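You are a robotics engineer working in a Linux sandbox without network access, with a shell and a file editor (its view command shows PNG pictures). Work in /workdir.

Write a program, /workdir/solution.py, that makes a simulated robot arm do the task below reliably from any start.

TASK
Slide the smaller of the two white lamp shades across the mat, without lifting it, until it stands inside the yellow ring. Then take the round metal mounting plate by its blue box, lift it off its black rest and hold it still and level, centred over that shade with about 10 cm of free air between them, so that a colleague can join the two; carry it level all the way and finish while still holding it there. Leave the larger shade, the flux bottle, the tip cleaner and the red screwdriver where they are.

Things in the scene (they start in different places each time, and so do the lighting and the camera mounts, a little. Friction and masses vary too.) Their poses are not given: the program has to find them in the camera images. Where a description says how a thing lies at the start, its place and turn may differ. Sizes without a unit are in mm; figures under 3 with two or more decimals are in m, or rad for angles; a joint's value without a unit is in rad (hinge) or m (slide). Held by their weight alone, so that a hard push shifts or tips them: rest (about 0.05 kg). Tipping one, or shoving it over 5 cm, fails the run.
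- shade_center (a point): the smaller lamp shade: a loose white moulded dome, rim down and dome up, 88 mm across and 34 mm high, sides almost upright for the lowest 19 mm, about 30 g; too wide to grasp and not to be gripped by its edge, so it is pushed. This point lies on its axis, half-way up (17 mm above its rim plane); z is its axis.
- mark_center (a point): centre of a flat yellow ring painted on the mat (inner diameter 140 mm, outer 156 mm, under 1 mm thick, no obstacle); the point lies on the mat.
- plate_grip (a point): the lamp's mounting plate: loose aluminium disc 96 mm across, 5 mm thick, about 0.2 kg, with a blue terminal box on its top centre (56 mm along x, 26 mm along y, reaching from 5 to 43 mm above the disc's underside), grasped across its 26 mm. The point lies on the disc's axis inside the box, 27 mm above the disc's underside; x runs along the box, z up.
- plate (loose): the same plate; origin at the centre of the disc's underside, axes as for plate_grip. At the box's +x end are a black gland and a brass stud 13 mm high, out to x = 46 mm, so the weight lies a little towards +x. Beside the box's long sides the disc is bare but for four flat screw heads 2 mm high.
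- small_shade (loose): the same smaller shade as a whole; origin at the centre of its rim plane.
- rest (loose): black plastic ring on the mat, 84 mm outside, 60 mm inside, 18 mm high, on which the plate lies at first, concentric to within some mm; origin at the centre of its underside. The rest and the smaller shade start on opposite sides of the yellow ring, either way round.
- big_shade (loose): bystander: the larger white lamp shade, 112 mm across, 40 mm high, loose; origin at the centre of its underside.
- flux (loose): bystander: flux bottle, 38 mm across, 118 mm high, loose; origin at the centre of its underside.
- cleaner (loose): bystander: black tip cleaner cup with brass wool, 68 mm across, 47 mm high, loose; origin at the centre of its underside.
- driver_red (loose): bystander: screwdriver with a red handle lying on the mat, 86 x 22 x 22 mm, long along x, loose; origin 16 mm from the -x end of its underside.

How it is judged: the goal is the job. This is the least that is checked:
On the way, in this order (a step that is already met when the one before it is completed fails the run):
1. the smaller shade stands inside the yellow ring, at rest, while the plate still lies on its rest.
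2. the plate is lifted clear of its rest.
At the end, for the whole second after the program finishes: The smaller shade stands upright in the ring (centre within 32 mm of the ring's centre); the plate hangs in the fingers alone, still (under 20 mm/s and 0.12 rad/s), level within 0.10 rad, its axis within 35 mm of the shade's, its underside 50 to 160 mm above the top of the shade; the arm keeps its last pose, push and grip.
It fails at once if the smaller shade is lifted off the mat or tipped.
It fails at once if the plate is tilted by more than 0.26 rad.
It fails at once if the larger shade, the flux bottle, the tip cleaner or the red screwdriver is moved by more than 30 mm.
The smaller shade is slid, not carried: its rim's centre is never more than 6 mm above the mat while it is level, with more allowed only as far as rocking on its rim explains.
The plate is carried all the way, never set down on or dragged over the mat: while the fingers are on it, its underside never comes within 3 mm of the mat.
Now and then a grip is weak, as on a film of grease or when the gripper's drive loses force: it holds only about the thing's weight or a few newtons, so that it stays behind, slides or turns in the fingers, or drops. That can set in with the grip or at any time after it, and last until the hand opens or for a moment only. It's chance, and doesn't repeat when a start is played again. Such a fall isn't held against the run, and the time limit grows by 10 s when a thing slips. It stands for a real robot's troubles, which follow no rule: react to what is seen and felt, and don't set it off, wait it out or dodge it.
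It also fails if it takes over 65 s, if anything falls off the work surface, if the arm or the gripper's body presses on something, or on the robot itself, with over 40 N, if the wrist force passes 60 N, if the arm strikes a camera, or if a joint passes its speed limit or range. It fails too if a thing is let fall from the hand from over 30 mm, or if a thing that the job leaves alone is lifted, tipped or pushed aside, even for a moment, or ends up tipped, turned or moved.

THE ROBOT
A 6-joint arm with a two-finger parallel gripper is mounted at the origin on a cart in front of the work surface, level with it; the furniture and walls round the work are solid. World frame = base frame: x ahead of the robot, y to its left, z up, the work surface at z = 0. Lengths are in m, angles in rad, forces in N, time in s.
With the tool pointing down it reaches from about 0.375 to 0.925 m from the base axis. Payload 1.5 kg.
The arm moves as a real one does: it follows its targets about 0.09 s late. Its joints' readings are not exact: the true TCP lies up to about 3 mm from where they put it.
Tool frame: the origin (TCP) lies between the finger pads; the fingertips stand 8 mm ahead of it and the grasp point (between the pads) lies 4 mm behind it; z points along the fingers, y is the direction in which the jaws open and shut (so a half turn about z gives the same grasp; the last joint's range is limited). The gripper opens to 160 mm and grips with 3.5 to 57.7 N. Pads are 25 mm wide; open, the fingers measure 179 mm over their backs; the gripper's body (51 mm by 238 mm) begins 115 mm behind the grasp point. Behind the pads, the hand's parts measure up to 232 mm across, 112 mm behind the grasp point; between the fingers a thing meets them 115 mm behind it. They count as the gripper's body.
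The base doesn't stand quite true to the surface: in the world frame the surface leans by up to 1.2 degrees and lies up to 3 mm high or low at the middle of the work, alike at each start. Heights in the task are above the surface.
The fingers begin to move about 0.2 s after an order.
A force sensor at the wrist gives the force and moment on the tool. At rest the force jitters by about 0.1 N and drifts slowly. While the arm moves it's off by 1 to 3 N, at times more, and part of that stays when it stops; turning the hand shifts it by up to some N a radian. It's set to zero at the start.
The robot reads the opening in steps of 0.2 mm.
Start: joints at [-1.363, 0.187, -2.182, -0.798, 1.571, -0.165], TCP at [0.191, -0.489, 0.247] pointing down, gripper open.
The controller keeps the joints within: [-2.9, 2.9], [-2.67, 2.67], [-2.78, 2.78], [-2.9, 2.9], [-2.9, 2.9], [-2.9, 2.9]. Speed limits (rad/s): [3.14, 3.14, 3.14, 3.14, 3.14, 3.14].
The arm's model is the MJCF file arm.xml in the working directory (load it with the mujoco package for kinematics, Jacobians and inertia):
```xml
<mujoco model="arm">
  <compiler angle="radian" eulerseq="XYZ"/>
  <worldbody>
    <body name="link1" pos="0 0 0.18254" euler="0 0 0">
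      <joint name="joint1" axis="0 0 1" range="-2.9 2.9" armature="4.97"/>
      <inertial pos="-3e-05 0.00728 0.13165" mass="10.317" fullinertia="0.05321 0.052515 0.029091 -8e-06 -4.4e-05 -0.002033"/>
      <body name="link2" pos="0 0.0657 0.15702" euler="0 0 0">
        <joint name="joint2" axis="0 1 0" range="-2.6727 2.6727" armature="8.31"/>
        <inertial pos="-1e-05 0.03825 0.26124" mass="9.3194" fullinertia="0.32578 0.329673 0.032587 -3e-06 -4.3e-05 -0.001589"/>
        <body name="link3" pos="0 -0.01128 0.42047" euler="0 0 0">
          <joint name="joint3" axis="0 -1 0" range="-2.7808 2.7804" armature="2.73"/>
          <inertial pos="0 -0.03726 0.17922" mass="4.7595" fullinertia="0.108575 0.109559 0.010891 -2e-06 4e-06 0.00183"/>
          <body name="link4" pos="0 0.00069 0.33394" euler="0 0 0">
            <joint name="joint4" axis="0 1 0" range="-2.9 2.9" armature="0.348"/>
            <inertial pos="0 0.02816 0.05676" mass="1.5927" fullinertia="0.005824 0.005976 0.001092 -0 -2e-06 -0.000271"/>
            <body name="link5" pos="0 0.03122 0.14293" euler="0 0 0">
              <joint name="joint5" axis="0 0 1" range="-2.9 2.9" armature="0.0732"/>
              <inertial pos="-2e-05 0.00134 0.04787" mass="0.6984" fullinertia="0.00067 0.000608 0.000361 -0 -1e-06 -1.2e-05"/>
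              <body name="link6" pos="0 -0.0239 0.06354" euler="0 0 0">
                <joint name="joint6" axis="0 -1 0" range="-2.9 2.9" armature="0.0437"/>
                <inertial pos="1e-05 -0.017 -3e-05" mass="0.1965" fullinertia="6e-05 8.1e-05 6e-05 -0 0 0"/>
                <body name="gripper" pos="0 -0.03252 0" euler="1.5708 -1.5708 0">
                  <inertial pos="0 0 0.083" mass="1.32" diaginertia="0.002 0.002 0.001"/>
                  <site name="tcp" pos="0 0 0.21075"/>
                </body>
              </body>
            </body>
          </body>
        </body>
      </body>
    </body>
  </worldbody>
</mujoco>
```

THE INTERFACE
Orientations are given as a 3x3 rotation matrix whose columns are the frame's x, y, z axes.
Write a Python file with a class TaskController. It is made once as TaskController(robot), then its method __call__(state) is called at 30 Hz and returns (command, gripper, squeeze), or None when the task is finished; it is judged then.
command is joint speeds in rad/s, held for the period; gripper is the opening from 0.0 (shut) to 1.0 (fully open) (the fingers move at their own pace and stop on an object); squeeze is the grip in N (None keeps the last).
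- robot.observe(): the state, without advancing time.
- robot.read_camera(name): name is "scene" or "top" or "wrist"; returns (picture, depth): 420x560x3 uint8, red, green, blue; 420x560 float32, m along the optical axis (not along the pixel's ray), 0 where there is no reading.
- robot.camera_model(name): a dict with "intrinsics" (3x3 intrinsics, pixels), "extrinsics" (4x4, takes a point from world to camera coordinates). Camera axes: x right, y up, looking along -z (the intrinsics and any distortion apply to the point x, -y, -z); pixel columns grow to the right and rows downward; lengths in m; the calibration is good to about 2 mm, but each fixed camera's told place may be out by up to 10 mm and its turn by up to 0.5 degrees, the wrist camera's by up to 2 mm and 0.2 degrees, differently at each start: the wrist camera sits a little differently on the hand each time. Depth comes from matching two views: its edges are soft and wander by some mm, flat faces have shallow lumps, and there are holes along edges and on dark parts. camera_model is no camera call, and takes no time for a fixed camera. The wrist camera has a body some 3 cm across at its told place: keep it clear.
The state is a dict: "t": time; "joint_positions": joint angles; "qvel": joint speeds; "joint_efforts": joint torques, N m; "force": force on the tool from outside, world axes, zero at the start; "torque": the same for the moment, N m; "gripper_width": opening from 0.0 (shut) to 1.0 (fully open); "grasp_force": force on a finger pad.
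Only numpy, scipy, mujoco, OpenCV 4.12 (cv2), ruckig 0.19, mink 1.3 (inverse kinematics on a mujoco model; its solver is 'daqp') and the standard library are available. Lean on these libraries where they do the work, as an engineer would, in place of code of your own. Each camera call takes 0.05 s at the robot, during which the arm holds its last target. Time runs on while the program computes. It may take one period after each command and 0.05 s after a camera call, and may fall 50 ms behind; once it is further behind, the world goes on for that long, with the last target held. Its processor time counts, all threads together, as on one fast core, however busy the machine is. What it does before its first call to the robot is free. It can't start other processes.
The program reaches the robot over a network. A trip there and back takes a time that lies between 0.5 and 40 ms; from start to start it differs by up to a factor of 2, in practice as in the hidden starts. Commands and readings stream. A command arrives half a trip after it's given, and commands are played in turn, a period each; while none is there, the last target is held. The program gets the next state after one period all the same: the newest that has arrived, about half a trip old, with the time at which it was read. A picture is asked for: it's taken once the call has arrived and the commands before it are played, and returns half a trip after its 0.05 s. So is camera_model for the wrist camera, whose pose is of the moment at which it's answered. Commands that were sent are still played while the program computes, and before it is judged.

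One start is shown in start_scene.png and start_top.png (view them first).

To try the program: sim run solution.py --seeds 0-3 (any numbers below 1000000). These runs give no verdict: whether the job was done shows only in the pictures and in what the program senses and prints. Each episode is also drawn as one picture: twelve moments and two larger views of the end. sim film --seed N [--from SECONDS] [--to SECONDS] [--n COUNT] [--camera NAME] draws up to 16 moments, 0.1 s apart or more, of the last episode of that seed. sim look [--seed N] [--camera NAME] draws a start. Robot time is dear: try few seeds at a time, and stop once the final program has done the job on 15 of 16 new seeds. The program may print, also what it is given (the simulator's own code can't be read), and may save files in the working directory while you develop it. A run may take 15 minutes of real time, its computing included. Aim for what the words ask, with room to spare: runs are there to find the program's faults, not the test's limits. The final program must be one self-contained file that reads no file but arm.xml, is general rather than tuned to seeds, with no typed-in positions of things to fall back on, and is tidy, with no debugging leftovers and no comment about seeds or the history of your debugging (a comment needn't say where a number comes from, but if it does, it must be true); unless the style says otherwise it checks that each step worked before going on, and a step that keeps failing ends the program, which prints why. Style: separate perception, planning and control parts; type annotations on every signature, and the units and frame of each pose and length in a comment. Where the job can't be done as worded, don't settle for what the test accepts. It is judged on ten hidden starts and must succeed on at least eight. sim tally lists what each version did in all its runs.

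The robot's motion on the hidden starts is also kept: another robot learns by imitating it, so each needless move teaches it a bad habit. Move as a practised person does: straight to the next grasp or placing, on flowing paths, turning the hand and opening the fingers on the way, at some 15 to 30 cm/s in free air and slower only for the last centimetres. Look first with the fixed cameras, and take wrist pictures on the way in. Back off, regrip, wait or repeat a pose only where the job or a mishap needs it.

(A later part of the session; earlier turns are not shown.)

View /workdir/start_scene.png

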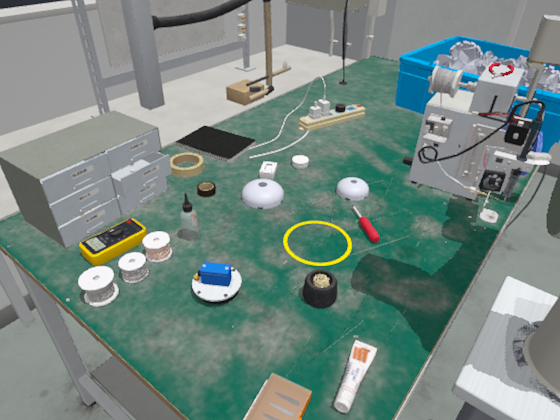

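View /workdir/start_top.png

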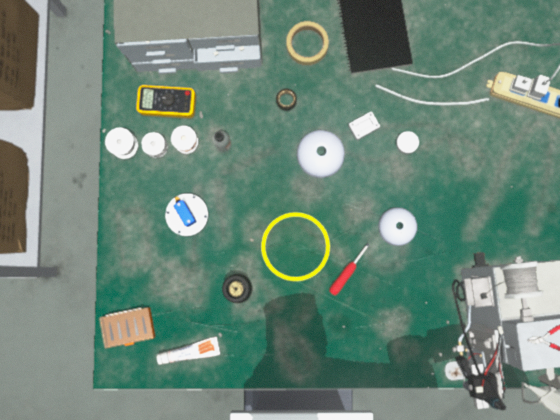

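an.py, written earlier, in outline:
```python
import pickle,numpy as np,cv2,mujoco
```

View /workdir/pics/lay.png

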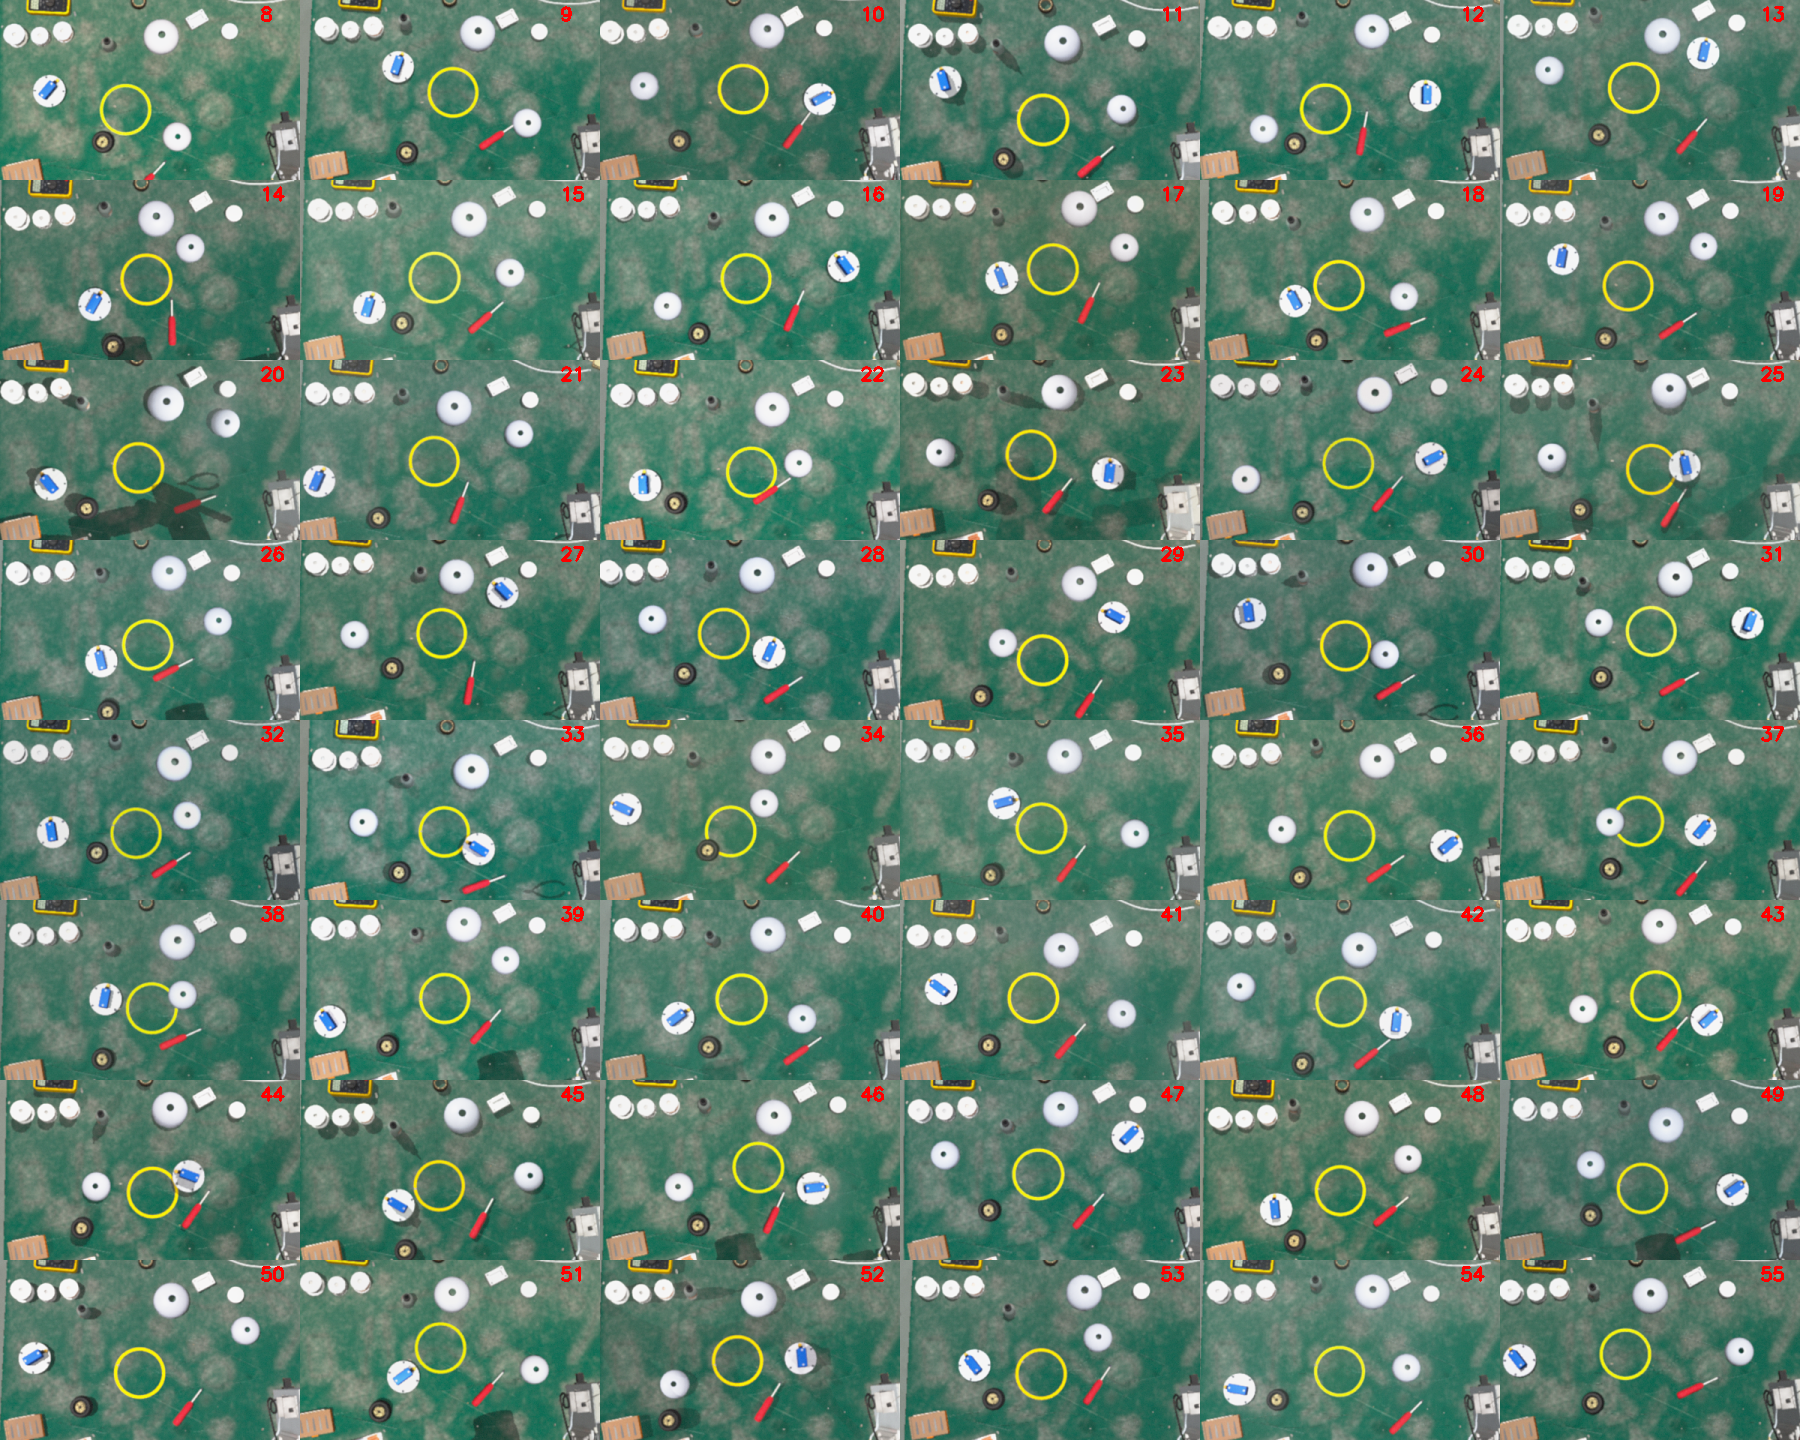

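```bash
cd /workdir; cat > solution.py <<'E'
"""Slide the small lamp shade into the yellow ring, then hold the mounting plate over it.

Units are m, rad, s and N throughout. Frames:
  world   the robot's base frame; "xy" is a world x, y pair and "height" is measured up from the mat.
  tool    origin at the TCP, z along the fingers, y along the jaws' travel.
A hand "pose" is the 6-vector [x, y, z, yaw, lean_x, lean_y] in the world frame: the TCP's place,
the heading of the tool's x axis, and a rotation vector that leans the hand from straight down.
"""
from __future__ import annotations

import itertools
from dataclasses import dataclass
from pathlib import Path
from typing import Any, Callable, Generator

import cv2
import mink
import mujoco
import numpy as np
from scipy.interpolate import BSpline
from scipy.ndimage import uniform_filter1d
from scipy.optimize import least_squares
from scipy.spatial.transform import Rotation

Array = np.ndarray
Command = tuple[Array, float, float]  # joint speeds (rad/s), opening (0..1), squeeze (N)
Steps = Generator[Command, None, Any]

PERIOD = 1 / 30  # s

# The things, m. Plate heights are along its axis from the disc's underside.
RING_RADIUS = 0.074  # to the middle of the paint
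SHADE_RADIUS = 0.044
SHADE_HEIGHT = 0.034
SHADE_HOLE = 0.012  # radius of the opening in the dome's top
DOME_POWER = 3.0  # exponent of the superellipse that stands for the dome's profile
DISC_RADIUS = 0.048
DISC_TOP = 0.005
BOX_TOP = 0.043
BOX_LENGTH = 0.056
BOX_WIDTH = 0.026
REST_RADIUS = 0.042
REST_HEIGHT = 0.018
DRIVER_HEIGHT = 0.022
DRIVER_REACH = 0.095  # from the middle of the screwdriver's handle to the tip of its shaft

# The hand, m, tool frame.
FULL_OPENING = 0.160
TIP_AHEAD = 0.008  # fingertips beyond the TCP
PAD_HALF_WIDTH = 0.0125

# The job.
PUSH_OPENING = 0.048  # m; the two fingers' edges cradle the shade's wall from behind
PUSH_HEIGHT = 0.017  # m, TCP above the mat
RUN_UP = 0.013  # m left between fingers and shade when the hand comes down
GRASP_OPENING = 0.060  # m
GRASP_HEIGHT = 0.022  # m, TCP above the disc's underside
SQUEEZE = 40.0  # N
FREE_AIR = 0.100  # m between the shade's top and the plate's underside
SHADE_TOLERANCE = 0.020  # m between the shade's centre and the ring's
FREE_SPEED = 0.28  # m/s
CARRY_SPEED = 0.20  # m/s
PUSH_SPEED = 0.12  # m/s
TOUCH_SPEED = 0.06  # m/s
BUMP_FORCE = 15.0  # N of change at the wrist that counts as a collision
MAX_TRIES = 4


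class StepFailed(Exception):
    """A step cannot be completed; the message says why."""


def heading(angle: Array | float) -> Array:
    """Unit xy vector(s) at the given angle(s) from the world x axis."""
    return np.stack([np.cos(angle), np.sin(angle)], -1)


def wrap(angle: Array | float) -> Array | float:
    """The same angle within -pi..pi."""
    return (angle + np.pi) % (2 * np.pi) - np.pi


def ease(share: Array) -> Array:
    """Smooth step from 0 to 1."""
    share = np.clip(share, 0.0, 1.0)
    return share * share * (3 - 2 * share)


def tool_frame(pose: Array) -> Array:
    """4x4 tool-to-world transform of a hand pose."""
    c, s = heading(pose[3])
    frame = np.eye(4)
    lean = Rotation.from_rotvec([pose[4], pose[5], 0.0]).as_matrix()
    frame[:3, :3] = lean @ np.array([[c, s, 0.0], [s, -c, 0.0], [0.0, 0.0, -1.0]])
    frame[:3, 3] = pose[:3]
    return frame


def lean_of(normal: Array) -> Array:
    """x, y of the world rotation vector (rad) that turns straight up into the unit vector `normal`."""
    return np.array([-normal[1], normal[0]]) / np.sinc(np.arccos(min(normal[2], 1.0)) / np.pi)


# --------------------------------------------------------------------------------------------------
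# Perception
# --------------------------------------------------------------------------------------------------

CELL = 0.004  # m, side of a cell of the overhead grid
GRID_CORNER = np.array([0.0, -0.7])  # m, world xy of cell (0, 0); the grid covers the arm's reach
GRID_SHAPE = (250, 350)


def to_cells(xy: Array) -> tuple[Array, Array]:
    """Row and column of the grid cell nearest to each world xy (m)."""
    cells = np.rint((xy - GRID_CORNER) / CELL).astype(int)
    return np.clip(cells[..., 0], 0, GRID_SHAPE[0] - 1), np.clip(cells[..., 1], 0, GRID_SHAPE[1] - 1)


def rasterise(xy: Array, values: Array | float) -> Array:
    """Overhead grid holding the greatest value that falls in each cell; xy in m, world."""
    grid = np.zeros(GRID_SHAPE, np.float32)
    np.maximum.at(grid, to_cells(xy), np.asarray(values, np.float32))
    return grid


def paint_disc(grid: Array, xy: Array, radius: float, value: float) -> None:
    """Set the cells within `radius` (m) of a world xy (m)."""
    row, column = to_cells(xy)
    cv2.circle(grid, (int(column), int(row)), round(radius / CELL), float(value), -1)


def best_match(grid: Array, profile: Callable[[Array], Array], radius: float) -> Array:
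    """World xy (m) round which the grid looks most like a radial profile, out to `radius` (m)."""
    half = round(radius / CELL)
    distance = CELL * np.hypot(*np.mgrid[-half:half + 1, -half:half + 1])
    window = (distance <= radius).astype(np.float32)
    template = (profile(distance) * window).astype(np.float32)
    error = cv2.filter2D(grid * grid, -1, window) - 2 * cv2.filter2D(grid, -1, template)
    return GRID_CORNER + CELL * np.array(np.unravel_index(error.argmin(), GRID_SHAPE))


def thin(rows: Array, most: int) -> Array:
    """At most `most` evenly spread rows."""
    return rows[::len(rows) // most + 1].astype(float)


def shrink(mask: Array, size: int) -> Array:
    """The mask eroded with a square of `size` pixels."""
    return cv2.erode(mask.astype(np.uint8), np.ones((size, size), np.uint8)) > 0


def fit_plane(points: Array) -> Array:
    """Robust [a, b, c] of the plane z = a x + b y + c through world points (m)."""
    points = thin(points, 1500)
    design = np.column_stack([points[:, :2], np.ones(len(points))])
    plane = np.array([0.0, 0.0, np.median(points[:, 2])])
    for scale in (0.02, 0.008, 0.004, 0.002, 0.0015, 0.0015):
        weight = 1 / (1 + ((design @ plane - points[:, 2]) / scale) ** 2)
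        plane = np.linalg.lstsq(design * weight[:, None], points[:, 2] * weight, rcond=None)[0]
    return plane


def plane_z(plane: Array, place: Array) -> Array:
    """World z (m) of a plane under places whose first two coordinates are world xy (m)."""
    return place[..., 0] * float(plane[0]) + place[..., 1] * float(plane[1]) + float(plane[2])


class View:
    """One colour and depth picture, as world points (m) with their heights above the mat."""

    def __init__(self, picture: Array, depth: Array, intrinsics: Array, camera: Array) -> None:
        """`camera` is the 4x4 camera-to-world transform at the moment of the picture."""
        right = (np.arange(depth.shape[1]) - intrinsics[0, 2]) / intrinsics[0, 0]
        down = (np.arange(depth.shape[0]) - intrinsics[1, 2]) / intrinsics[1, 1]
        across = (np.outer(right, camera[:3, 0]) - camera[:3, 2]).astype(np.float32)
        self.rays = across[None] - np.outer(down, camera[:3, 1]).astype(np.float32)[:, None]
        self.origin = camera[:3, 3].astype(np.float32)
        self.points = self.origin + self.rays * depth[..., None]
        self.depth = depth
        self.valid = (depth > 0) & self.near(np.zeros(2), 0.97)
        self.hue, self.saturation, self.value = cv2.split(cv2.cvtColor(picture, cv2.COLOR_RGB2HSV))
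        green = self.coloured(60, 95, 60) & self.valid & (np.abs(self.points[..., 2]) < 0.05)
        if green.sum() < 500:
            raise StepFailed("the mat is not in the picture")
        self.mat = fit_plane(self.points[::3, ::3][green[::3, ::3]])
        self.height = self.points[..., 2] - plane_z(self.mat, self.points)
        self.pale = (self.saturation < 75) & (self.value > 70) & self.valid

    def coloured(self, low: int, high: int, saturation: int) -> Array:
        """Mask of the pixels within a range of OpenCV hues and above a saturation."""
        return (self.hue >= low) & (self.hue <= high) & (self.saturation > saturation) & (self.value > 35)

    def near(self, xy: Array, radius: float) -> Array:
        """Mask of the pixels whose points lie within `radius` (m) of a world xy (m)."""
        return (self.points[..., 0] - float(xy[0])) ** 2 + (self.points[..., 1] - float(xy[1])) ** 2 < radius ** 2

    def project(self, mask: Array, plane: Array) -> Array:
        """World points (m) at which the rays of the masked pixels meet a plane."""
        normal = np.array([-plane[0], -plane[1], 1.0])
        rays = self.rays[mask]
        return self.origin + rays * ((plane[2] - self.origin @ normal) / (rays @ normal))[:, None]


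@dataclass
class Plate:
    origin: Array  # m, world: centre of the disc's underside
    normal: Array  # unit vector, world: the disc's axis, pointing up
    along: Array  # unit vector, world: along the box, towards the gland


def find_ring(view: View) -> Array | None:
    """World xy (m) of the yellow ring's centre."""
    paint = view.coloured(20, 38, 110) & view.valid & (np.abs(view.height) < 0.008)
    xy = view.project(paint, view.mat)[:, :2]
    centre = best_match(rasterise(xy, 1.0), lambda r: np.abs(r - RING_RADIUS) < 0.005, RING_RADIUS + 0.012)
    xy = xy[np.abs(np.linalg.norm(xy - centre, axis=1) - RING_RADIUS) < 0.010]
    sectors = np.unique(np.floor(np.arctan2(*(xy - centre).T) / np.radians(10)))
    if len(sectors) < 12:
        return None
    xy = thin(xy, 600)
    return least_squares(lambda c: np.linalg.norm(xy - c, axis=1) - RING_RADIUS, centre).x


def dome_height(radius: Array) -> Array:
    """Height (m) of the small shade's surface at distances (m) from its axis."""
    inside = np.clip(1 - (radius / SHADE_RADIUS) ** DOME_POWER, 0.0, None)
    return SHADE_HEIGHT * inside ** (1 / DOME_POWER)


def find_shade(view: View, guess: Array | None = None) -> Array | None:
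    """World xy (m) of the small shade's axis; `guess` (m, world xy) must be within about 3 cm."""
    white = view.pale & (view.height > 0.008) & (view.height < 0.07)
    if guess is None:
        relief = rasterise(view.points[white][:, :2], view.height[white])
        relief = cv2.morphologyEx(relief, cv2.MORPH_CLOSE, np.ones((2, 2), np.uint8))
        guess = best_match(relief, lambda r: dome_height(r) * (r > SHADE_HOLE), SHADE_RADIUS + 0.010)

    def gap(centre: Array, samples: Array) -> Array:
        """Distance (m) of [x, y, height] samples from the dome, along lines from its rim's centre."""
        radius, height = np.linalg.norm(samples[:, :2] - centre, axis=1), samples[:, 2]
        level = (radius / SHADE_RADIUS) ** DOME_POWER + (height / SHADE_HEIGHT) ** DOME_POWER
        return np.hypot(radius, height) * (1 - level ** (-1 / DOME_POWER))

    white &= view.near(guess, SHADE_RADIUS + 0.04)
    cloud = np.column_stack([view.points[white][:, :2], view.height[white]])
    centre = guess
    for slack in (0.008, 0.004, 0.004):
        samples = thin(cloud[np.linalg.norm(cloud[:, :2] - centre, axis=1) < SHADE_RADIUS + slack], 700)
        if len(samples) < 150:
            return None
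        centre = least_squares(gap, centre, args=(samples,), loss="soft_l1", f_scale=0.002, max_nfev=8).x
    return centre if np.median(np.abs(gap(centre, samples))) < 0.0035 else None


def find_plate(view: View) -> Plate | None:
    """The plate, from the plane of its disc and the outline of its blue box's top."""
    blue = view.coloured(100, 122, 120) & view.valid & (view.height > 0.004) & (view.height < 0.3)
    count, labels, stats, _ = cv2.connectedComponentsWithStats(blue.astype(np.uint8))
    for label in 1 + np.argsort(-stats[1:count, cv2.CC_STAT_AREA])[:4]:
        if stats[label, cv2.CC_STAT_AREA] < 60:
            break
        blob = thin(view.points[labels == label], 1000)
        middle = np.median(blob, axis=0)
        if np.percentile(np.linalg.norm(blob - middle, axis=1), 90) > BOX_LENGTH:
            continue
        around = view.near(middle, DISC_RADIUS + 0.005)
        below = float(np.percentile(blob[:, 2], 80)) - view.points[..., 2]
        disc = shrink(view.pale & around & (below > 0.018) & (below < 0.065), 5)
        if disc.sum() < 40:
            continue
        plane = fit_plane(view.points[disc])
        normal = np.array([-plane[0], -plane[1], 1.0])
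        normal /= np.linalg.norm(normal)
        lid_plane = plane + [0.0, 0.0, (BOX_TOP - DISC_TOP) / normal[2]]
        lid = blue & around & (view.points[..., 2] > plane_z(lid_plane, view.points) - 0.008)
        if lid.sum() < 40:
            continue
        axes = Rotation.from_rotvec([*lean_of(normal), 0.0]).as_matrix()
        outline = view.project(lid, lid_plane) @ axes
        centre, sides, degrees = cv2.minAreaRect(outline[:, :2].astype(np.float32))
        if abs(max(sides) - BOX_LENGTH) > 0.016 or abs(min(sides) - BOX_WIDTH) > 0.014:
            continue
        along = axes[:, :2] @ heading(np.radians(degrees + (90 if sides[0] < sides[1] else 0)))
        origin = axes @ [*centre, outline[0, 2] - BOX_TOP]
        stud = view.points[view.coloured(12, 32, 90) & around & (view.height > 0.008)]
        return Plate(origin, normal, -along if np.sum(np.sign((stud - origin) @ along)) < 0 else along)
    return None


def find_driver(view: View) -> Array:
    """World xy (m) along the screwdriver, whose shaft is too thin to show in depth; empty if unseen."""
    red = (view.coloured(0, 5, 150) | view.coloured(170, 180, 150)) & view.valid & (np.abs(view.height) < 0.035)
    count, labels, stats, _ = cv2.connectedComponentsWithStats(red.astype(np.uint8))
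    if count < 2 or stats[1:, cv2.CC_STAT_AREA].max() < 40:
        return np.empty((0, 2))
    axis_plane = view.mat + [0.0, 0.0, DRIVER_HEIGHT / 2]
    handle = view.project(labels == 1 + stats[1:, cv2.CC_STAT_AREA].argmax(), axis_plane)[:, :2]
    middle = handle.mean(axis=0)
    axis = np.linalg.svd(handle - middle, full_matrices=False)[2][0]
    around = view.near(middle, DRIVER_REACH + 0.02) & view.valid
    streaks = cv2.morphologyEx(view.value, cv2.MORPH_TOPHAT, np.ones((7, 7), np.uint8))
    shine = rasterise(view.project(around, axis_plane)[:, :2], streaks[around])
    shafts = [middle + np.outer(np.linspace(0.04, DRIVER_REACH, 30), side * axis) for side in (1, -1)]
    return np.vstack([handle, max(shafts, key=lambda shaft: np.median(shine[to_cells(shaft)]))])


def find_relief(view: View, shift: Array, robot_parts: Array) -> Array:
    """Overhead grid of heights (m) of all that is seen, but for the robot.

    `shift` (m, world xy) is added to the points; `robot_parts` are rows of [x, y, bottom z, radius] (m, world).
    """
    step = cv2.morphologyEx(view.depth, cv2.MORPH_GRADIENT, np.ones((3, 3), np.uint8))
    solid = view.valid & (step < 0.03) & (view.height > 0.009) & ~view.near(np.zeros(2), 0.25)
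    xy, height = view.points[solid][:, :2] + shift, view.height[solid]
    for x, y, bottom, radius in robot_parts:
        other = (np.hypot(xy[:, 0] - x, xy[:, 1] - y) > radius + 0.025) | (height < bottom - 0.025)
        xy, height = xy[other], height[other]
    return rasterise(xy, height)


# --------------------------------------------------------------------------------------------------
# Planning
# --------------------------------------------------------------------------------------------------

LAYER = 0.01  # m between the heights at which free space is tabulated
TURN_LENGTH = 0.17  # m of travel that one rad of turning counts as
ACCELERATION = 0.7  # m/s^2, along and across a path
YAW_RANGE = 2.7  # rad that the hand may turn either way from the arm's plane
ARM_OFFSET = 0.086  # m from the arm's plane through the base axis, leftwards to the TCP


@dataclass
class Scene:
    """What is known of the work surface, in the world frame (m)."""
    mat: Array  # plane [a, b, c]
    ring: Array  # xy
    shade: Array  # xy
    rest: Array  # xy
    plate: Plate
    clutter: Array  # overhead grid of the heights of everything else
    clutter_shift: Array  # xy to add to the grid's coordinates

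    def above(self, xy: Array, height: float) -> Array:
        """World point (m) at a height above the mat."""
        return np.array([xy[0], xy[1], plane_z(self.mat, xy) + height])

    def register(self, shift: Array, mat: Array) -> None:
        """Move everything by `shift` (m, world xy) and on to a better estimate of the mat's plane."""
        height = self.plate.origin[2] - plane_z(self.mat, self.plate.origin)
        self.mat = mat
        self.plate.origin = self.above(self.plate.origin[:2] + shift, height)
        self.ring, self.shade, self.rest = self.ring + shift, self.shade + shift, self.rest + shift
        self.clutter_shift = self.clutter_shift + shift


class FreeSpace:
    """Horizontal distance to the nearest obstacle that reaches up to a given height."""

    def __init__(self, scene: Scene, with_shade: bool, with_plate: bool) -> None:
        self.mat, self.shift = scene.mat, scene.clutter_shift
        self.relief = scene.clutter.copy()
        paint_disc(self.relief, scene.rest - self.shift, REST_RADIUS, REST_HEIGHT)
        if with_shade:
            paint_disc(self.relief, scene.shade - self.shift, SHADE_RADIUS, SHADE_HEIGHT)
        if with_plate:
            origin = scene.plate.origin
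            base = origin[2] - plane_z(scene.mat, origin)
            paint_disc(self.relief, origin[:2] - self.shift, DISC_RADIUS, max(base, 0.0) + DISC_TOP)
            paint_disc(self.relief, origin[:2] - self.shift, BOX_LENGTH / 2, base + BOX_TOP)
        self.distance = np.stack([cv2.distanceTransform((self.relief <= level).astype(np.uint8), cv2.DIST_L2, 5)
                                  for level in np.arange(0.0, self.relief.max() + LAYER, LAYER)])

    def tallest(self, xy: Array, radius: float) -> float:
        """Greatest height (m) within `radius` (m) of a world xy (m)."""
        window = np.zeros(GRID_SHAPE, np.float32)
        paint_disc(window, xy - self.shift, radius, 1.0)
        return float((self.relief * window).max())

    def clearance(self, parts: Array, headroom: float) -> Array:
        """Free distance (m) round parts [x, y, bottom z, radius] (m, world) lowered by `headroom` (m)."""
        height = parts[..., 2] - plane_z(self.mat, parts) - headroom
        layer = np.clip((height / LAYER).astype(int), 0, len(self.distance) - 1)
        return CELL * self.distance[(layer, *to_cells(parts[..., :2] - self.shift))] - parts[..., 3]


def robot_parts(poses: Array, opening: float, loaded: bool = False) -> Array:
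    """Upright cylinders [x, y, bottom z, radius] (m, world) that cover the hand and wrist at each pose."""
    finger = opening / 2 + 0.005
    # Rows of [ahead, left, bottom above the TCP, radius], m: the hand's along its yaw, the arm's along its plane.
    hand = [[0.0, side * finger, -TIP_AHEAD, 0.013] for side in (1, -1)]
    hand += [[0.0, left, 0.115, 0.036] for left in np.linspace(-0.094, 0.094, 5)]
    hand += [[0.079, -0.012, 0.165, 0.028]]
    if loaded:
        hand += [[0.0, 0.0, -GRASP_HEIGHT, DISC_RADIUS]]
    arm = [[0.0, 0.0, 0.19, 0.05], [-0.10, 0.0, 0.22, 0.05], [-0.206, 0.0, 0.21, 0.055], [-0.206, -0.07, 0.21, 0.06]]
    groups = []
    for rows, angle in ((np.array(hand), poses[..., 3]), (np.array(arm), arm_heading(poses))):
        c, s = np.cos(angle)[..., None], np.sin(angle)[..., None]
        x = poses[..., 0, None] + c * rows[:, 0] - s * rows[:, 1]
        y = poses[..., 1, None] + s * rows[:, 0] + c * rows[:, 1]
        groups.append(np.stack([x, y, poses[..., 2, None] + rows[:, 2], np.broadcast_to(rows[:, 3], x.shape)], -1))
    return np.concatenate(groups, -2)


def arm_heading(poses: Array) -> Array:
    """World heading (rad) of the arm's plane when the hand is at the given poses."""
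    reach = np.maximum(np.hypot(poses[..., 0], poses[..., 1]), ARM_OFFSET)
    return np.arctan2(poses[..., 1], poses[..., 0]) - np.arcsin(ARM_OFFSET / reach)


def spline_basis(controls: int, degree: int, samples: int) -> Array:
    """Matrix that takes control points to samples of the clamped B-spline through the first and last."""
    knots = np.r_[np.zeros(degree), np.linspace(0, 1, controls - degree + 1), np.ones(degree)]
    return BSpline.design_matrix(np.linspace(0, 1, samples), knots, degree).toarray()


def with_speed(poses: Array, speed: Array | float) -> Array:
    """A route: rows of a hand pose followed by the speed limit (m/s) there."""
    return np.column_stack([poses, np.broadcast_to(speed, len(poses))])


def plan_line(start: Array, goal: Array, first_speed: float, last_speed: float) -> Array:
    """Straight route between two hand poses, with speed limits (m/s) for its ends."""
    return with_speed(np.linspace(start, goal, 12), np.linspace(first_speed, last_speed, 12))


def raised(pose: Array, distance: float) -> Array:
    """The hand pose drawn back by `distance` (m) along the fingers."""
    return np.r_[pose[:3] - distance * tool_frame(pose)[:3, 2], pose[3:]]


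def plan_arc(space: FreeSpace, start: Array, goal: Array, opening: float, speed: float,
             loaded: bool = False, from_above: bool = True) -> Array:
    """The shortest of a family of smooth routes between two hand poses that keeps clear of things.

    It leaves upwards and arrives downwards, or if not `from_above` as directly as is free.
    """
    chord = goal[:3] - start[:3]
    span = np.linalg.norm(chord[:2])
    left = np.array([-chord[1], chord[0], 0.0])
    up = np.array([0.0, 0.0, 1.0])
    bend = min(0.03, 0.3 * span)
    rises = bend + np.array([0.0, 0.03, 0.07, 0.13]) + 0.4 * max(chord[2], 0.0)
    falls = bend + np.array([0.0, 0.05, 0.13]) + 0.3 * max(-chord[2], 0.0)
    arrivals = [goal[:3] + fall * up for fall in falls]
    if not from_above:
        arrivals[-1] = goal[:3] - 0.2 * chord * [1, 1, 0]
    controls = []
    for rise, arrival, sag, bow in itertools.product(rises, arrivals, (0.0, 0.5), (0.0, -0.12, 0.12, -0.3, 0.3)):
        departure = start[:3] + rise * up
        middle = (departure + arrival) / 2 + bow * left + sag * abs(departure[2] - arrival[2]) * up
        controls.append([start[:3], departure, middle, arrival, goal[:3]])
    places = spline_basis(5, 2, 48) @ np.array(controls)
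    strides = np.linalg.norm(np.diff(places, axis=1, prepend=places[:, :1]), axis=2)
    travelled = np.cumsum(strides, axis=1)
    turned = ease(travelled / (travelled[:, -1:] + 1e-9))[..., None]
    poses = np.concatenate([places, start[3:] + turned * (goal[3:] - start[3:])], axis=2)
    crowding = np.maximum(0.03 - space.clearance(robot_parts(poses, opening, loaded), 0.02), 0.0).sum(axis=2)
    crowding += np.maximum(0.40 - np.hypot(places[..., 0], places[..., 1]), 0.0)
    return with_speed(poses[np.argmin((strides * (1 + 300 * crowding)).sum(axis=1))], speed)


def plan_push(scene: Scene, yaw_now: float) -> Array:
    """Route that comes down behind the shade and slides it into the ring, bending round what is in the way."""
    space = FreeSpace(scene, with_shade=False, with_plate=True)
    goals = [scene.ring, *(scene.ring + 0.008 * heading(np.arange(6) * np.pi / 3))]
    bows = (0.0, -0.08, 0.08, -0.17, 0.17, -0.3, 0.3)
    controls = []
    for goal, first, second in itertools.product(goals, bows, bows):
        chord = goal - scene.shade
        left = np.array([-chord[1], chord[0]])
        controls.append([scene.shade, scene.shade + chord / 3 + first * left, goal - chord / 3 + second * left, goal])
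    tracks = spline_basis(4, 3, 36) @ np.array(controls)  # m, world xy of the shade's centre
    tangents = np.gradient(tracks, axis=1, edge_order=2)
    bearings = np.unwrap(np.arctan2(tangents[..., 1], tangents[..., 0]), axis=1)
    mat_z = plane_z(scene.mat, tracks)
    footprints = np.dstack([tracks, mat_z, np.full_like(mat_z, SHADE_RADIUS)])
    cost = (np.linalg.norm(tangents, axis=2).sum(axis=1) + 0.04 * np.abs(np.diff(bearings)).sum(axis=1)
            + 6 * np.linalg.norm(tracks[:, -1] - scene.ring, axis=1)
            + 4000 * (np.maximum(0.018 - space.clearance(footprints, 0.0), 0.0) ** 2).mean(axis=1))

    # The cradle also holds the shade when the hand is a little askew of the track, or turned half round.
    behind = np.sqrt(SHADE_RADIUS ** 2 - (PUSH_OPENING / 2) ** 2) + PAD_HALF_WIDTH
    fading = np.linspace(1.0, 0.0, tracks.shape[1])
    options = []
    for index, skew, flip in itertools.product(np.argsort(cost)[:12], (0.0, -0.25, 0.25), (0.0, np.pi)):
        facing = bearings[index] + skew * fading
        slide = np.zeros((len(facing), 6))
        slide[:, :2] = tracks[index] - behind * heading(facing)
        slide[:, 2] = plane_z(scene.mat, slide) + PUSH_HEIGHT
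        twist = np.unwrap(wrap(facing + flip - arm_heading(slide)))
        slide[:, 3] = arm_heading(slide) + twist
        corner = slide[0] - RUN_UP * np.r_[heading(facing[0]), np.zeros(4)]
        landing = spline_basis(4, 2, 20) @ np.array([raised(corner, 0.045), raised(corner, 0.025), corner, slide[0]])
        poses = np.vstack([landing, slide])
        reach = np.hypot(poses[:, 0], poses[:, 1])
        if np.abs(twist).max() > YAW_RANGE or reach.min() < 0.38 or reach.max() > 0.92:
            continue
        parts = robot_parts(poses, PUSH_OPENING)
        wanted = np.where(parts[..., 2] > poses[:, 2:3], 0.03, 0.015)
        crowding = (np.maximum(wanted - space.clearance(parts, 0.005), 0.0) ** 2).max(axis=0).sum()
        pushed = np.linalg.norm(slide[:, :2] - slide[0, :2], axis=1)
        speed = np.r_[np.linspace(0.16, TOUCH_SPEED, len(landing)),
                      np.interp(pushed, [0.005, 0.025], [TOUCH_SPEED, PUSH_SPEED])]
        total = cost[index] + 1500 * crowding + 0.1 * abs(skew) + 0.02 * abs(slide[0, 3] - yaw_now)
        options.append((total, with_speed(poses, speed)))
    if not options:
        raise StepFailed("the hand cannot get behind the shade")
    return min(options, key=lambda option: option[0])[1]


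def plan_grasp(plate: Plate, space: FreeSpace, yaw_now: float) -> Array:
    """Hand pose that takes the box across its width, the way round that is free and needs least turning."""
    lean = lean_of(plate.normal)
    if np.linalg.norm(lean) < 0.04:
        lean = np.zeros(2)
    along = Rotation.from_rotvec([*lean, 0.0]).inv().apply(plate.along)
    poses = np.tile(np.r_[plate.origin + GRASP_HEIGHT * plate.normal, 0.0, lean], (2, 1))
    twist = wrap(np.arctan2(along[1], along[0]) + np.array([0.0, np.pi]) - arm_heading(poses))
    poses[:, 3] = arm_heading(poses) + twist
    crowding = np.maximum(0.02 - space.clearance(robot_parts(poses, GRASP_OPENING), 0.01), 0.0).sum(axis=1)
    return poses[np.argmin(np.abs(poses[:, 3] - yaw_now) + 300 * crowding + 100 * (np.abs(twist) > YAW_RANGE))]


def schedule(*routes: Array) -> Array:
    """Hand poses, one per period, that run through the routes from rest to rest without a stop between."""
    route = np.vstack(routes)
    scale = np.array([1, 1, 1, TURN_LENGTH, TURN_LENGTH, TURN_LENGTH])
    route = route[np.r_[True, np.linalg.norm(np.diff(route[:, :6] * scale, axis=0), axis=1) > 1e-6]]
    if len(route) < 3:
        return route[-1:, :6]
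    moves = np.diff(route[:, :6] * scale, axis=0)
    strides = np.linalg.norm(moves, axis=1)
    curvature = np.linalg.norm(np.diff(moves / strides[:, None], axis=0), axis=1) * 2 / (strides[1:] + strides[:-1])
    squared = np.minimum(route[:, 6] ** 2, np.r_[0.0, 1.5 * ACCELERATION / (curvature + 1e-9), 0.0])
    gain = 2 * ACCELERATION * np.r_[0.0, np.cumsum(strides)]
    squared = np.minimum(gain + np.minimum.accumulate(squared - gain),
                         np.minimum.accumulate((squared + gain)[::-1])[::-1] - gain)
    speed = np.sqrt(np.maximum(squared, 0.0))
    times = np.r_[0.0, np.cumsum(2 * strides / (speed[1:] + speed[:-1]))]
    ticks = np.arange(-PERIOD, times[-1] + 3 * PERIOD, PERIOD)
    poses = np.column_stack([np.interp(ticks, times, column) for column in route[:, :6].T])
    return uniform_filter1d(poses, 5, axis=0, mode="nearest")


def amend(poses: Array, change: Array, first: int, last: int) -> None:
    """Add a pose change (m, rad, world) to scheduled poses, fading it in between two ticks."""
    poses += ease((np.arange(len(poses)) - first) / max(last - first, 1))[:, None] * change


# --------------------------------------------------------------------------------------------------
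# Control
# --------------------------------------------------------------------------------------------------

JOINT_SPEED = 2.4  # rad/s, most that is ever commanded
PICTURE_AGE = 0.05  # s from the taking of a picture to the state that comes with it
FINGER_DELAY = 6  # periods from an order to the fingers' moving


class Bumped(Exception):
    """The hand met something that it should not have."""


class Arm:
    """Turns hand poses into joint speeds, and joint readings into the tool's frame."""

    def __init__(self) -> None:
        file = Path("arm.xml")
        model = mujoco.MjModel.from_xml_path(str(file if file.exists() else Path(__file__).with_name(file.name)))
        self.target = mink.Configuration(model)
        self.measured = mink.Configuration(model)
        self.task = mink.FrameTask("tcp", "site", position_cost=1.0, orientation_cost=0.5)
        self.limits = [mink.ConfigurationLimit(model, min_distance_from_limits=0.02)]
        self.state: dict[str, Any] = {}
        self.pose = np.zeros(6)  # hand pose last commanded
        self.stride = np.zeros(6)  # its change in the last period
        self.opening = FULL_OPENING  # m, as ordered

    def start(self) -> None:
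        """Take the present joint readings as the target."""
        self.target.update(np.array(self.state["joint_positions"]))
        frame = self.frame_at(self.target.q)
        lean = lean_of(-frame[:3, 2])
        ahead = Rotation.from_rotvec([*lean, 0.0]).inv().apply(frame[:3, 0])
        self.pose = np.r_[frame[:3, 3], np.arctan2(ahead[1], ahead[0]), lean]

    def frame_at(self, joints: Array) -> Array:
        """4x4 tool-to-world transform (m) at the given joint angles (rad)."""
        self.measured.update(np.array(joints))
        return self.measured.get_transform_frame_to_world("tcp", "site").as_matrix()

    def gap(self) -> float:
        """Measured opening of the fingers, m."""
        return self.state["gripper_width"] * FULL_OPENING

    def command(self, pose: Array) -> Command:
        """The command that takes the target to a hand pose within one period."""
        before = self.target.q
        self.task.set_target(mink.SE3.from_matrix(tool_frame(pose)))
        for _ in range(2):
            velocity = mink.solve_ik(self.target, [self.task], PERIOD, "daqp", damping=1e-6, limits=self.limits)
            self.target.integrate_inplace(velocity, PERIOD)
        speeds = (self.target.q - before) / PERIOD
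        speeds /= max(1.0, np.abs(speeds).max() / JOINT_SPEED)
        self.target.update(before + speeds * PERIOD)
        self.pose, self.stride = pose.copy(), pose - self.pose
        return speeds, self.opening / FULL_OPENING, SQUEEZE

    def follow(self, poses: Array, alarm: Callable[[], bool] | None = None) -> Steps:
        """Run through scheduled poses; brakes and returns False if the alarm goes off."""
        force = np.array(self.state["force"])
        for pose in poses:
            if np.linalg.norm(self.state["force"] - force) > BUMP_FORCE:
                raise Bumped
            if alarm is not None and alarm():
                yield from self.brake()
                return False
            yield self.command(pose)
        return True

    def brake(self) -> Steps:
        """Come smoothly to rest."""
        stride = self.stride
        for share in (0.8, 0.6, 0.4, 0.2, 0.0):
            yield self.command(self.pose + share * stride)

    def hold(self, seconds: float, until: Callable[[], bool] | None = None) -> Steps:
        """Keep still for a time, or until a condition is met."""
        for _ in range(round(seconds / PERIOD)):
            if until is not None and until():
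                return
            yield self.command(self.pose)


class Cameras:
    """Takes pictures and places them in the world frame."""

    def __init__(self, robot: Any, arm: Arm) -> None:
        """The arm must be still, so that the wrist camera's place on the hand can be worked out."""
        self.robot, self.arm = robot, arm
        models = {name: robot.camera_model(name) for name in ("top", "scene", "wrist")}
        self.intrinsics = {name: np.array(model["intrinsics"]) for name, model in models.items()}
        # 4x4 transforms (m): camera to world, and for the mount, wrist camera to tool.
        self.frames = {name: np.linalg.inv(model["extrinsics"]) for name, model in models.items()}
        self.mount = np.linalg.inv(arm.frame_at(robot.observe()["joint_positions"])) @ self.frames["wrist"]

    def fixed(self, name: str) -> View:
        """A picture from a fixed camera."""
        return View(*self.robot.read_camera(name), self.intrinsics[name], self.frames[name])

    def wrist(self) -> tuple[View, Array]:
        """A wrist picture, and the 4x4 tool-to-world transform (m) at the moment it was taken."""
        picture, depth = self.robot.read_camera("wrist")
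        state = self.robot.observe()
        tool = self.arm.frame_at(state["joint_positions"] - PICTURE_AGE * state["qvel"])
        return View(picture, depth, self.intrinsics["wrist"], tool @ self.mount), tool


def survey(top: View, side: View, hand: Array) -> Scene:
    """The scene as the two fixed cameras see it while the hand is at the pose `hand`."""
    ring, shade, plate = find_ring(top), find_shade(top), find_plate(top)
    for name, thing in (("yellow ring", ring), ("smaller shade", shade), ("plate", plate)):
        if thing is None:
            raise StepFailed(f"the {name} is not to be seen")
    parts = robot_parts(hand, FULL_OPENING)
    clutter = find_relief(top, np.zeros(2), parts)
    shift, slope = np.zeros(2), top.mat[:2]
    side_ring = find_ring(side)
    if side_ring is not None and np.linalg.norm(side_ring - ring) < 0.05:
        side_relief = find_relief(side, ring - side_ring, parts)
        clutter = np.maximum(clutter, side_relief * (side_relief > 0.07))
        shift, slope = (side_ring - ring) / 2, (slope + side.mat[:2]) / 2
    paint_disc(clutter, shade, SHADE_RADIUS + 0.008, 0.0)
    paint_disc(clutter, plate.origin[:2], DISC_RADIUS + 0.008, 0.0)
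    clutter = np.maximum(clutter, rasterise(find_driver(top), DRIVER_HEIGHT))
    scene = Scene(top.mat, ring, shade, plate.origin[:2], plate, clutter, np.zeros(2))
    # From this far off, depth tells the plate's tilt and height less well than its lying on the rest does.
    along = np.r_[heading(np.arctan2(plate.along[1], plate.along[0])), 0.0]
    scene.plate = Plate(scene.above(scene.rest, REST_HEIGHT), np.array([0.0, 0.0, 1.0]), along)
    scene.register(shift, np.r_[slope, -slope @ ring])
    return scene
E
cat > off.py <<'E'
import pickle,sys,time,glob,numpy as np,cv2
from solution import *
np.set_printoptions(precision=4,suppress=True,linewidth=170)
arm=Arm();ims=[]
for f in sorted(glob.glob('data/s*.pkl')):
    d=pickle.load(open(f,'rb'));arm.state=d['state'];arm.start()
    t=time.process_time()
    V={c:View(d[c][0],d[c][1],d[c][2]['intrinsics'],np.linalg.inv(d[c][2]['extrinsics'])) for c in('top','scene')}
    t1=time.process_time();sc=survey(V['top'],V['scene'],arm.pose);t2=time.process_time()
    push=plan_push(sc,arm.pose[3]);sp=FreeSpace(sc,True,True);tall=sp.tallest(arm.pose[:2],.2)
    up=arm.pose.copy();up[2]=tall+.01
    arc=plan_arc(sp,up,push[0,:6],.16,FREE_SPEED);P=schedule(plan_line(arm.pose,up,.28,.28),arc,push);t3=time.process_time()
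    print(f,'times',np.diff([t,t1,t2,t3]),'tall',tall,'T',len(P)/30,arm.pose,'flux',sp.tallest(np.array([.72,.19]),.07))
    for c,v in V.items():
        r,s,p=find_ring(v),find_shade(v),find_plate(v);print('   ',c,v.mat,r,None if s is None else s-r,p and (p.origin[:2]-r,round(p.origin[2]-plane_z(v.mat,p.origin),4),p.normal,p.along))
    h=cv2.applyColorMap((np.sqrt(sp.relief/.45).clip(0,1)*255).astype('uint8'),cv2.COLORMAP_TURBO)
    h[to_cells(P[:,:2])]=255;ims.append(cv2.resize(h[::-1,::-1][:,40:],None,fx=1.5,fy=1.5,interpolation=0))
cv2.imwrite('pics/o.png',np.vstack([np.hstack(ims[k:k+4]) for k in range(0,len(ims)//4*4,4)]))
E
python off.py
```

View /workdir/pics/o.png

```text
data/s0.pkl times [0.0184 0.0619 0.0837] tall 0.32807591557502747 T 8.366666666666667 [ 0.1899 -0.4834  0.2417 -1.1981  0.0137  0.003 ] flux 0.09648790955543518
    top [-0.0199 -0.0001  0.0093] [0.5563 0.0147] [0.0014 0.2829] (array([ 0.0497, -0.1956]), np.float64(0.0185), array([0.0377, 0.0051, 0.9993]), array([ 0.6341,  0.7728, -0.0279]))
    scene [-0.0255  0.0071  0.0141] [0.5435 0.0098] [0.0028 0.2825] (array([ 0.0402, -0.1799]), np.float64(0.0168), array([ 0.051 , -0.0951,  0.9942]), array([0.5853, 0.8094, 0.0474]))
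data/s1.pkl times [0.0232 0.057  0.0795] tall 0.327250212430954 T 6.566666666666666 [ 0.1899 -0.4834  0.2417 -1.1982  0.0137  0.003 ] flux 0.09884235262870789
    top [-0.0219  0.0053  0.0046] [0.5344 0.0878] [-0.0108  0.0701] (array([ 0.1276, -0.2652]), np.float64(0.0171), array([0.046 , 0.0312, 0.9985]), array([ 0.5251, -0.8511,  0.0024]))
    scene [-0.0181  0.0044  0.0021] [0.548  0.0733] [-0.0081  0.0693] (array([ 0.1251, -0.2521]), np.float64(0.0191), array([-0.0299,  0.055 ,  0.998 ]), array([-0.4523,  0.8897, -0.0626]))
data/s2.pkl times [0.0134 0.0583 0.0793] tall 0.32737183570861816 T 8.766666666666667 [ 0.1899 -0.4834  0.2417 -1.1982  0.0137  0.003 ] flux 0.09966053068637848
    top [-0.0162  0.0011  0.0166] [0.5287 0.0196] [0.13   0.2374] (array([ 0.0691, -0.1005]), np.float64(0.0194), array([ 0.0066, -0.032 ,  0.9995]), array([0.192 , 0.9809, 0.0302]))
    scene [-0.0191  0.008  -0.0001] [0.5189 0.0224] [0.1283 0.2422] (array([ 0.0611, -0.0921]), np.float64(0.0176), array([ 0.0697, -0.019 ,  0.9974]), array([0.2313, 0.9729, 0.0023]))
data/s3.pkl times [0.0133 0.0583 0.0701] tall 0.32835114002227783 T 7.666666666666667 [ 0.1899 -0.4834  0.2417 -1.1981  0.0138  0.0029] flux 0.097306028008461
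    top [-0.0218 -0.0073  0.0165] [0.5071 0.0028] [0.076  0.1731] (array([ 0.1292, -0.17  ]), np.float64(0.0177), array([0.0165, 0.0518, 0.9985]), array([ 0.9498, -0.3128,  0.0005]))
    scene [-0.0163 -0.0046  0.0086] [0.5113 0.0111] [0.0748 0.1729] (array([ 0.122 , -0.1603]), np.float64(0.0182), array([0.0629, 0.0459, 0.997 ]), array([ 0.9734, -0.2236, -0.0511]))
data/s4.pkl times [0.0133 0.0572 0.0694] tall 0.3260120451450348 T 7.133333333333334 [ 0.1899 -0.4834  0.2417 -1.1981  0.0138  0.003 ] flux 0.08513682335615158
    top [-0.0232  0.0001  0.0046] [0.5676 0.0394] [-0.0121  0.1406] (array([ 0.0045, -0.2834]), np.float64(0.0183), array([-0.0293,  0.0224,  0.9993]), array([0.7371, 0.6758, 0.0064]))
    scene [-0.0237 -0.0009  0.0172] [0.5742 0.0364] [-0.0144  0.1412] None
data/s5.pkl times [0.013  0.0566 0.0636] tall 0.32854369282722473 T 5.866666666666666 [ 0.1899 -0.4834  0.2417 -1.1981  0.0137  0.003 ] flux 0.09749424457550049
    top [-0.0204 -0.0014  0.0032] [0.5641 0.0628] [-0.1046 -0.1545] (array([0.029 , 0.1207]), np.float64(0.0178), array([-0.024 ,  0.0307,  0.9992]), array([ 0.8859, -0.4624,  0.0355]))
    scene [-0.0226 -0.0035  0.014 ] [0.573  0.0603] [-0.102  -0.1538] (array([0.0202, 0.1312]), np.float64(0.0173), array([ 0.0402, -0.0143,  0.9991]), array([-0.8325,  0.5525,  0.0415]))
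data/s6.pkl times [0.0134 0.0597 0.0686] tall 0.3280092477798462 T 6.766666666666667 [ 0.1899 -0.4834  0.2417 -1.1982  0.0137  0.003 ] flux 0.04042726755142212
    top [-0.0183 -0.0051  0.0134] [0.5431 0.0169] [-0.0087 -0.1575] (array([-0.0618,  0.2906]), np.float64(0.0165), array([ 0.0048, -0.0004,  1.    ]), array([ 0.7301, -0.6833, -0.0038]))
    scene [-0.0165  0.0013  0.0162] [0.5506 0.0258] [-0.0078 -0.1545] (array([-0.0655,  0.2971]), np.float64(0.0176), array([0.011 , 0.0055, 0.9999]), array([-0.7212,  0.6928,  0.0041]))
data/s7.pkl times [0.0132 0.0581 0.0779] tall 0.3303448557853699 T 8.966666666666667 [ 0.1899 -0.4834  0.2417 -1.1981  0.0137  0.003 ] flux 0.09676998108625412
    top [-0.0118  0.0006  0.006 ] [0.553  0.0706] [-0.0899  0.1459] (array([ 0.0529, -0.1607]), np.float64(0.0184), array([0.061 , 0.0183, 0.998 ]), array([-0.0403,  0.9991, -0.0158]))
    scene [-0.0238  0.0023  0.0083] [0.5437 0.0712] [-0.089   0.1472] (array([ 0.0487, -0.1537]), np.float64(0.0188), array([ 0.0012, -0.0019,  1.    ]), array([0.0791, 0.9969, 0.0018]))
```

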